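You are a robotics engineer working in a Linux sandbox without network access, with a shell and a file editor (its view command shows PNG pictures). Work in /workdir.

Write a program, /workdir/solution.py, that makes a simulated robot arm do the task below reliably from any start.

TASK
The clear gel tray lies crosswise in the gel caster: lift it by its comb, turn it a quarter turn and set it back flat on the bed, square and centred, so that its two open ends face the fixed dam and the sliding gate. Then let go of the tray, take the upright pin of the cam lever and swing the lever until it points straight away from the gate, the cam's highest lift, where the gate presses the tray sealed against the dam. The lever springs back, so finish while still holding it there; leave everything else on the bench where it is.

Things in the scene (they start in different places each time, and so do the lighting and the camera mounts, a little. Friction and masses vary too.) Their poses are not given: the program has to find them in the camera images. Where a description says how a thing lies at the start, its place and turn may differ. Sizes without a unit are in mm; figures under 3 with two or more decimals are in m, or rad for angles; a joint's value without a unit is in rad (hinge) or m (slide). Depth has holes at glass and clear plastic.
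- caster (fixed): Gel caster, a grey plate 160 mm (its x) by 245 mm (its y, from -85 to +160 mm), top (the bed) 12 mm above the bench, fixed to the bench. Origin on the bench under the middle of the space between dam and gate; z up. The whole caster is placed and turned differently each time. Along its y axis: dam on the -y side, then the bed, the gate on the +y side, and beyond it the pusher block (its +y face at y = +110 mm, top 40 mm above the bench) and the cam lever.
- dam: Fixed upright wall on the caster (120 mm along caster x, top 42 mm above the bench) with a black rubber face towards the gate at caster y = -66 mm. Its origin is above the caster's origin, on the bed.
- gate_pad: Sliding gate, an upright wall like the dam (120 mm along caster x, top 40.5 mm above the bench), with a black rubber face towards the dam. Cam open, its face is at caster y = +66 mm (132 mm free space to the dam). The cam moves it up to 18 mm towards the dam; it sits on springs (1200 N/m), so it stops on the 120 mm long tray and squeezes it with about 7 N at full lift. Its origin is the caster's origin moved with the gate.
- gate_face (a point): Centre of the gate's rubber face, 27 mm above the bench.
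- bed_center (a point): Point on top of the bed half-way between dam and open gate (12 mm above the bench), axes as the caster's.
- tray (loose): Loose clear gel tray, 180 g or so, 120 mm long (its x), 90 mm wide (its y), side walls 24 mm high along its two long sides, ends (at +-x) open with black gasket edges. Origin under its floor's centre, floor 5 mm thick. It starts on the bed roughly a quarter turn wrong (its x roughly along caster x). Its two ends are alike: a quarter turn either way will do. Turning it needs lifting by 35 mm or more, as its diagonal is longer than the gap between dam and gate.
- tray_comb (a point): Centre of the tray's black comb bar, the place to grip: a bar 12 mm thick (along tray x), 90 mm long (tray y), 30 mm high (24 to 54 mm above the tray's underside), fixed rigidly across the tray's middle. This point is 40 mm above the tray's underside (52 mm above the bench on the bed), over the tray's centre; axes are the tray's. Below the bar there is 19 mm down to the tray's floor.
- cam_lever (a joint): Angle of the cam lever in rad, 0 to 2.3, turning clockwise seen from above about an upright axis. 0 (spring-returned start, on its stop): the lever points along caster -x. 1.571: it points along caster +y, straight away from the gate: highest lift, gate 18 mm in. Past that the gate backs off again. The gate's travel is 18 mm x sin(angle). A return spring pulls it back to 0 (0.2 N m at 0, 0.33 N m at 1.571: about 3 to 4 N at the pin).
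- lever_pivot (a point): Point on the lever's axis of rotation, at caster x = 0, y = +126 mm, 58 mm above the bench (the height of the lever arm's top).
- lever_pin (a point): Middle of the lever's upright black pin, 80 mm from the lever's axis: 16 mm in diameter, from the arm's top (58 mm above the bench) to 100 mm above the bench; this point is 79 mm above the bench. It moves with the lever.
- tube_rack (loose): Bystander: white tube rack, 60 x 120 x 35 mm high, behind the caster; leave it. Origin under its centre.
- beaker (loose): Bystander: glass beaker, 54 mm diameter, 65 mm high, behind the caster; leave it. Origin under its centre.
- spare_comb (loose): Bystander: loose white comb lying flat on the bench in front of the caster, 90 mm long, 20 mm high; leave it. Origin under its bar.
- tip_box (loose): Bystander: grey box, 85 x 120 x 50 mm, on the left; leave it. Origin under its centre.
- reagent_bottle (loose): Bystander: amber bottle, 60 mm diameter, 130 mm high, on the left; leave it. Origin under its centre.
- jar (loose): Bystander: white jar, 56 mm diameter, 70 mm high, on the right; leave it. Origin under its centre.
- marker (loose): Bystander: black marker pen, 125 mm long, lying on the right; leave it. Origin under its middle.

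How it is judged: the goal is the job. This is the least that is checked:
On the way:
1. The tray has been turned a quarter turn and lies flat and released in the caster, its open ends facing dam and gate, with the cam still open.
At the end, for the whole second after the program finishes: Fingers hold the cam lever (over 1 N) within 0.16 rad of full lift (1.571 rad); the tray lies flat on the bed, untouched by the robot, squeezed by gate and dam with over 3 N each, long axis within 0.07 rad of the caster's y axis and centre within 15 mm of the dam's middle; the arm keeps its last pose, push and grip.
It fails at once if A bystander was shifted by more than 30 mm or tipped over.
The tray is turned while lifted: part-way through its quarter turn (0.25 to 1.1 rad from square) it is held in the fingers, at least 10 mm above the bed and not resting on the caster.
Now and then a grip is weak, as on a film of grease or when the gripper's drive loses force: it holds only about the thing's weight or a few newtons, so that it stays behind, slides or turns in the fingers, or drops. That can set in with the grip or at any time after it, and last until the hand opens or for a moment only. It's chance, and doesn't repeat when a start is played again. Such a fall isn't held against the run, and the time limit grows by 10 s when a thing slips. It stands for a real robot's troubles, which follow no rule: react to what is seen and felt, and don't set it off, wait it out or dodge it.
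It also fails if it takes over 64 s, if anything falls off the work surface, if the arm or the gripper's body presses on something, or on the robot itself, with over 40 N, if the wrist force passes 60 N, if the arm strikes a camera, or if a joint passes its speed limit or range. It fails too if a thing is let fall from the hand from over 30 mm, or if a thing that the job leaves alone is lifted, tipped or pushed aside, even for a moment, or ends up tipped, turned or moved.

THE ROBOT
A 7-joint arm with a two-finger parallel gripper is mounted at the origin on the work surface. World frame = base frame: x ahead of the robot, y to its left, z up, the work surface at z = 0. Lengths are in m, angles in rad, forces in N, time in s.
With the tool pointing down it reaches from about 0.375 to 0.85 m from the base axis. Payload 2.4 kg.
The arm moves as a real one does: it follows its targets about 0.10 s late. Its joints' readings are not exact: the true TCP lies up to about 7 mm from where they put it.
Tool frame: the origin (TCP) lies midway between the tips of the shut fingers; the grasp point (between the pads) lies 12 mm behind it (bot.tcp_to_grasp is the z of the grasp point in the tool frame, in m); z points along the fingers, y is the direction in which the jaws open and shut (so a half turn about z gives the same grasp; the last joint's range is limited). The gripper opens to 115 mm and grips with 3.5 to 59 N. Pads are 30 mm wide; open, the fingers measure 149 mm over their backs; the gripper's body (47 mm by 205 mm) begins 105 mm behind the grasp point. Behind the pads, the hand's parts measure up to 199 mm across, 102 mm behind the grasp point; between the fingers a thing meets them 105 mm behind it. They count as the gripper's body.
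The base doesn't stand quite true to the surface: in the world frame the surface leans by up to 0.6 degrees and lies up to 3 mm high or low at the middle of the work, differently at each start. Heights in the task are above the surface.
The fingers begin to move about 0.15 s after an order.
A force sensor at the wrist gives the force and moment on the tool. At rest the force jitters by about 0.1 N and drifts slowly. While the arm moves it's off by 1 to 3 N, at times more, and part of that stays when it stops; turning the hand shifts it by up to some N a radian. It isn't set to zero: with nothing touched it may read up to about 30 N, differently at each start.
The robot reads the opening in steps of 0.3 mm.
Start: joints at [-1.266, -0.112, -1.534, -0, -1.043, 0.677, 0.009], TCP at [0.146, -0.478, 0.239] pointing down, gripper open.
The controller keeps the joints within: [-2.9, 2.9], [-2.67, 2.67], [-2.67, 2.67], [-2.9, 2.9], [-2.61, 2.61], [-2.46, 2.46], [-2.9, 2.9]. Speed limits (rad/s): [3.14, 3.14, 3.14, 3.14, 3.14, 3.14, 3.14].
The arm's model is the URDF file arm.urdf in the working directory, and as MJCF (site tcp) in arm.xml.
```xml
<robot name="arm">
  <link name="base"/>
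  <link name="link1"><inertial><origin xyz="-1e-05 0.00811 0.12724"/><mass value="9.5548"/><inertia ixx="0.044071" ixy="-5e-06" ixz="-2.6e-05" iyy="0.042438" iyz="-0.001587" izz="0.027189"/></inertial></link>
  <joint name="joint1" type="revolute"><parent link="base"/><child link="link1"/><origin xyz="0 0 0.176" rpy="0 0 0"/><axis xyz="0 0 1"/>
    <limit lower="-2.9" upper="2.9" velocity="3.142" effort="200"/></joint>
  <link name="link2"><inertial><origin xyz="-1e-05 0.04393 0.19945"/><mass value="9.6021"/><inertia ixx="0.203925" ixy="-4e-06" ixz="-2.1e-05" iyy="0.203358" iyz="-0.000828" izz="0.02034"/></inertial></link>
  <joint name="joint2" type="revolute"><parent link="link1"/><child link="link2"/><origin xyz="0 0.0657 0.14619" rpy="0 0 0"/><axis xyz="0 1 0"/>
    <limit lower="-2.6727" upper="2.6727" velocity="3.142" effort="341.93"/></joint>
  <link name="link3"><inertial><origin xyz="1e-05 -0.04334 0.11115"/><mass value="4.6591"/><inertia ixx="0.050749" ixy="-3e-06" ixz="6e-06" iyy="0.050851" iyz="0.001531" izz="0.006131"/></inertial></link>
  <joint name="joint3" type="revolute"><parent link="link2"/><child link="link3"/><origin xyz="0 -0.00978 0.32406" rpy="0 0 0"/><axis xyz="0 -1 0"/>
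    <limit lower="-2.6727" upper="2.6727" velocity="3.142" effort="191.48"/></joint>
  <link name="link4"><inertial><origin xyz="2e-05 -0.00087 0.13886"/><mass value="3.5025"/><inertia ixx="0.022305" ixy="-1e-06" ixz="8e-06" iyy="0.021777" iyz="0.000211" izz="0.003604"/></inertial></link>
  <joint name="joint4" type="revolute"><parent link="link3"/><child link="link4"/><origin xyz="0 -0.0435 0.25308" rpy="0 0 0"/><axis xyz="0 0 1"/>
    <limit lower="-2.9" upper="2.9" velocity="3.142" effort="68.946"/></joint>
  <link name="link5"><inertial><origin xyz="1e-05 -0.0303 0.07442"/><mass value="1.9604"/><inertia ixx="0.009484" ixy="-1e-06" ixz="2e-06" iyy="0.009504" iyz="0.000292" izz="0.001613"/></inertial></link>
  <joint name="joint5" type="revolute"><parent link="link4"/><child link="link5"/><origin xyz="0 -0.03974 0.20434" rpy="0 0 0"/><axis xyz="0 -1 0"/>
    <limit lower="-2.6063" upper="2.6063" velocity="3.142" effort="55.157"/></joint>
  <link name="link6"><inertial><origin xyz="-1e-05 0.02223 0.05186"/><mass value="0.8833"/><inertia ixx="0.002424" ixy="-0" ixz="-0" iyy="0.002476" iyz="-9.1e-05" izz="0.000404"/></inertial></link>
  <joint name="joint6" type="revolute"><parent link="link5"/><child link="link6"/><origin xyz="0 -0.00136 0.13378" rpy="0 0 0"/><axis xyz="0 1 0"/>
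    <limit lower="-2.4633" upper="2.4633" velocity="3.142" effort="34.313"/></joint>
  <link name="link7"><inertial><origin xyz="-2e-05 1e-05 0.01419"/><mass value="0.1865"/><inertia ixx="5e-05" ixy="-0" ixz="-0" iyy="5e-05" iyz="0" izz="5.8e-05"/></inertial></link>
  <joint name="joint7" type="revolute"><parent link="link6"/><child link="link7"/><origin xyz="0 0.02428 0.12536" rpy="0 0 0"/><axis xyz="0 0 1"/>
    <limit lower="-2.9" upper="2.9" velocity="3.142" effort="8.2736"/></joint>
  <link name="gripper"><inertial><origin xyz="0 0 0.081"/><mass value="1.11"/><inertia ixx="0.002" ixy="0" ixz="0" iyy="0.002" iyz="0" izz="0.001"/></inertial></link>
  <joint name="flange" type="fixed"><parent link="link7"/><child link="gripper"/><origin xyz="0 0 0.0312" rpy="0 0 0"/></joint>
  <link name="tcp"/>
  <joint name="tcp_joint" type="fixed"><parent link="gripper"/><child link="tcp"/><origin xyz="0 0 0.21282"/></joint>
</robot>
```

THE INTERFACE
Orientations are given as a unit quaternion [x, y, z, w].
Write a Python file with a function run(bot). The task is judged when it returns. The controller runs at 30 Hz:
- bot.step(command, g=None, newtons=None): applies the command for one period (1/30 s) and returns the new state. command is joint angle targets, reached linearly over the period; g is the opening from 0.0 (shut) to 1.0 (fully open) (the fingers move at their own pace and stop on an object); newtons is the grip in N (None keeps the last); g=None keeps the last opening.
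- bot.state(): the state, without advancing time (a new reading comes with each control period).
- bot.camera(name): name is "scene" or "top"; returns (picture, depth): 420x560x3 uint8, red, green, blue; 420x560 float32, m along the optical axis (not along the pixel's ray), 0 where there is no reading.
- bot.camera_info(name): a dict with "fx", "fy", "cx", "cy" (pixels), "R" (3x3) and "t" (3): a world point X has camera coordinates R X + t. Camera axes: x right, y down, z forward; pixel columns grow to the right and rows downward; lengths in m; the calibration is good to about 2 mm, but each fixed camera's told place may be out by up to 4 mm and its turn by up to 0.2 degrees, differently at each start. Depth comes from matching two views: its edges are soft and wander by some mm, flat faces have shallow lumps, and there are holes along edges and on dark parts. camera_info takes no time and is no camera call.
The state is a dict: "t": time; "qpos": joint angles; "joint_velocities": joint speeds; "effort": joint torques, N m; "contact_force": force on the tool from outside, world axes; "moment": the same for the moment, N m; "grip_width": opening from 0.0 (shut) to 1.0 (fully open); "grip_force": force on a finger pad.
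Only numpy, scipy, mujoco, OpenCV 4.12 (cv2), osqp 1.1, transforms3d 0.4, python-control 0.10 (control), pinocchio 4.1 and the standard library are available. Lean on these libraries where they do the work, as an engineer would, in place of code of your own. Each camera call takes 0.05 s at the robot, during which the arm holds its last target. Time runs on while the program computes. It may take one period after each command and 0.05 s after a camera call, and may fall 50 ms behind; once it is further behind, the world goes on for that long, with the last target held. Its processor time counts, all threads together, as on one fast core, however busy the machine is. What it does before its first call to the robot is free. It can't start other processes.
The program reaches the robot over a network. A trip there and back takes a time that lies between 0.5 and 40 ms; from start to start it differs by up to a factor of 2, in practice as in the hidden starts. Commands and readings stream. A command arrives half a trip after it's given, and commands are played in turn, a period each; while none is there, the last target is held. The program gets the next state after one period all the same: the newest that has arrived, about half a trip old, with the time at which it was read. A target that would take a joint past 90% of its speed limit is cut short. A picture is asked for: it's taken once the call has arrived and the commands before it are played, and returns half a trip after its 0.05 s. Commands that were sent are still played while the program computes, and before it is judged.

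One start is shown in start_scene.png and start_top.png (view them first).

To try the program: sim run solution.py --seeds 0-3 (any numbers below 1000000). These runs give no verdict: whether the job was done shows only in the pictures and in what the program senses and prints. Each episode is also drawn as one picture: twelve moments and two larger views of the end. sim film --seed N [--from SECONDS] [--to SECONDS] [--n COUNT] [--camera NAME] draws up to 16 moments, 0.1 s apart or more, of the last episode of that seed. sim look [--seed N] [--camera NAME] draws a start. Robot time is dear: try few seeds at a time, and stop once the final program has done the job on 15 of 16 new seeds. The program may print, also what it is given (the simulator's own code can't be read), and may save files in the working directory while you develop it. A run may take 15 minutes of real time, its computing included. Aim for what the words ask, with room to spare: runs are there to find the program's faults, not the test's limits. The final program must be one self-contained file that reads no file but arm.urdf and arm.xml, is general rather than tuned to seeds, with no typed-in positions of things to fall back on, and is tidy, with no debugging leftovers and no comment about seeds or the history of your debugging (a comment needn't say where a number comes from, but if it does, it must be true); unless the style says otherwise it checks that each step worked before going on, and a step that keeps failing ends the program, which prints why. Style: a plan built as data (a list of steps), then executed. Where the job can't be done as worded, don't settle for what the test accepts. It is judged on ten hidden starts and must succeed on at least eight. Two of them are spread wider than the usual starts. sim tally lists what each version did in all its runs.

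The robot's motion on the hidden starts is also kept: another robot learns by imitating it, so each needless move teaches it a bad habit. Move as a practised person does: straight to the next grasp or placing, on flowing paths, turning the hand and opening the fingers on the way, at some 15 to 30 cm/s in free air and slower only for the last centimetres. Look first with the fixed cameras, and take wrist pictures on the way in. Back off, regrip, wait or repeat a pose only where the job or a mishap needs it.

View /workdir/start_scene.png

View /workdir/start_top.png

```bash
cd /workdir; ls -la; cat arm.xml; sim --help; sim run --help; sim look --help; sim film --help; nproc; python -V
```

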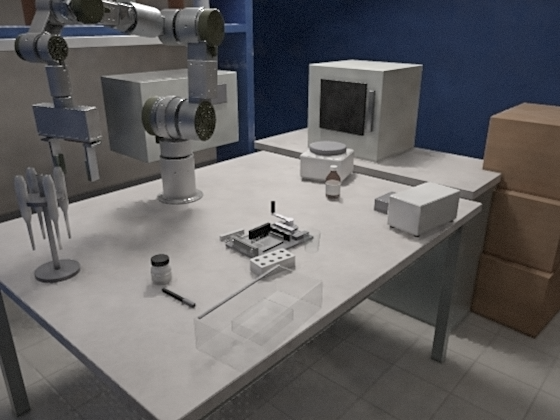

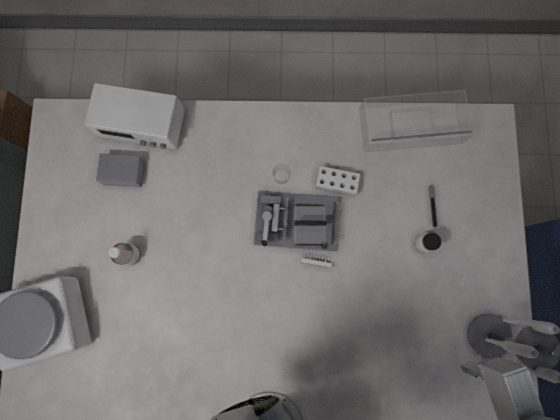

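```text
total 600
drwxr-xr-x  3 agent agent   4096 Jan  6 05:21 .
drwxr-xr-x 23 root  root    4096 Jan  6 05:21 ..
-rw-r--r--  1 agent agent   3492 Jan  1  1970 arm.urdf
-rw-r--r--  1 agent agent   2429 Jan  1  1970 arm.xml
drwxr-xr-x  2 agent agent   4096 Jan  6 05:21 pics
-rw-r--r--  1 agent agent 318793 Jan  1  1970 start_scene.png
-rw-r--r--  1 agent agent 271807 Jan  1  1970 start_top.png
<mujoco model="arm">
  <compiler angle="radian" eulerseq="XYZ"/>
  <worldbody>
    <body name="link1" pos="0 0 0.176" euler="0 0 0">
      <joint name="joint1" axis="0 0 1" range="-2.9 2.9" armature="3.41"/>
      <inertial pos="-1e-05 0.00811 0.12724" mass="9.5548" fullinertia="0.044071 0.042438 0.027189 -5e-06 -2.6e-05 -0.001587"/>
      <body name="link2" pos="0 0.0657 0.14619" euler="0 0 0">
        <joint name="joint2" axis="0 1 0" range="-2.6727 2.6727" armature="8.64"/>
        <inertial pos="-1e-05 0.04393 0.19945" mass="9.6021" fullinertia="0.203925 0.203358 0.02034 -4e-06 -2.1e-05 -0.000828"/>
        <body name="link3" pos="0 -0.00978 0.32406" euler="0 0 0">
          <joint name="joint3" axis="0 -1 0" range="-2.6727 2.6727" armature="3.05"/>
          <inertial pos="1e-05 -0.04334 0.11115" mass="4.6591" fullinertia="0.050749 0.050851 0.006131 -3e-06 6e-06 0.001531"/>
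          <body name="link4" pos="0 -0.0435 0.25308" euler="0 0 0">
            <joint name="joint4" axis="0 0 1" range="-2.9 2.9" armature="0.569"/>
            <inertial pos="2e-05 -0.00087 0.13886" mass="3.5025" fullinertia="0.022305 0.021777 0.003604 -1e-06 8e-06 0.000211"/>
            <body name="link5" pos="0 -0.03974 0.20434" euler="0 0 0">
              <joint name="joint5" axis="0 -1 0" range="-2.6063 2.6063" armature="0.381"/>
              <inertial pos="1e-05 -0.0303 0.07442" mass="1.9604" fullinertia="0.009484 0.009504 0.001613 -1e-06 2e-06 0.000292"/>
              <body name="link6" pos="0 -0.00136 0.13378" euler="0 0 0">
                <joint name="joint6" axis="0 1 0" range="-2.4633 2.4633" armature="0.202"/>
                <inertial pos="-1e-05 0.02223 0.05186" mass="0.8833" fullinertia="0.002424 0.002476 0.000404 -0 -0 -9.1e-05"/>
                <body name="link7" pos="0 0.02428 0.12536" euler="0 0 0">
                  <joint name="joint7" axis="0 0 1" range="-2.9 2.9" armature="0.0206"/>
                  <inertial pos="-2e-05 1e-05 0.01419" mass="0.1865" fullinertia="5e-05 5e-05 5.8e-05 -0 -0 0"/>
                  <body name="gripper" pos="0 0 0.0312" euler="0 0 0">
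                    <inertial pos="0 0 0.081" mass="1.11" diaginertia="0.002 0.002 0.001"/>
                    <site name="tcp" pos="0 0 0.21282"/>
                  </body>
                </body>
              </body>
            </body>
          </body>
        </body>
      </body>
    </body>
  </worldbody>
</mujoco>usage: sim [-h] {run,look,film,tally} ...

positional arguments:
  {run,look,film,tally}

options:
  -h, --help            show this help message and exit
usage: sim run [-h] [--seeds SEEDS] [--film] program

positional arguments:
  program

options:
  -h, --help     show this help message and exit
  --seeds SEEDS
  --film
usage: sim look [-h] [--seed SEED] [--camera CAMERA]

options:
  -h, --help       show this help message and exit
  --seed SEED
  --camera CAMERA
usage: sim film [-h] [--seed SEED] [--from START] [--to STOP] [--n N]
                [--camera CAMERA]

options:
  -h, --help       show this help message and exit
  --seed SEED
  --from START
  --to STOP
  --n N
  --camera CAMERA
4
Python 3.13.15
```

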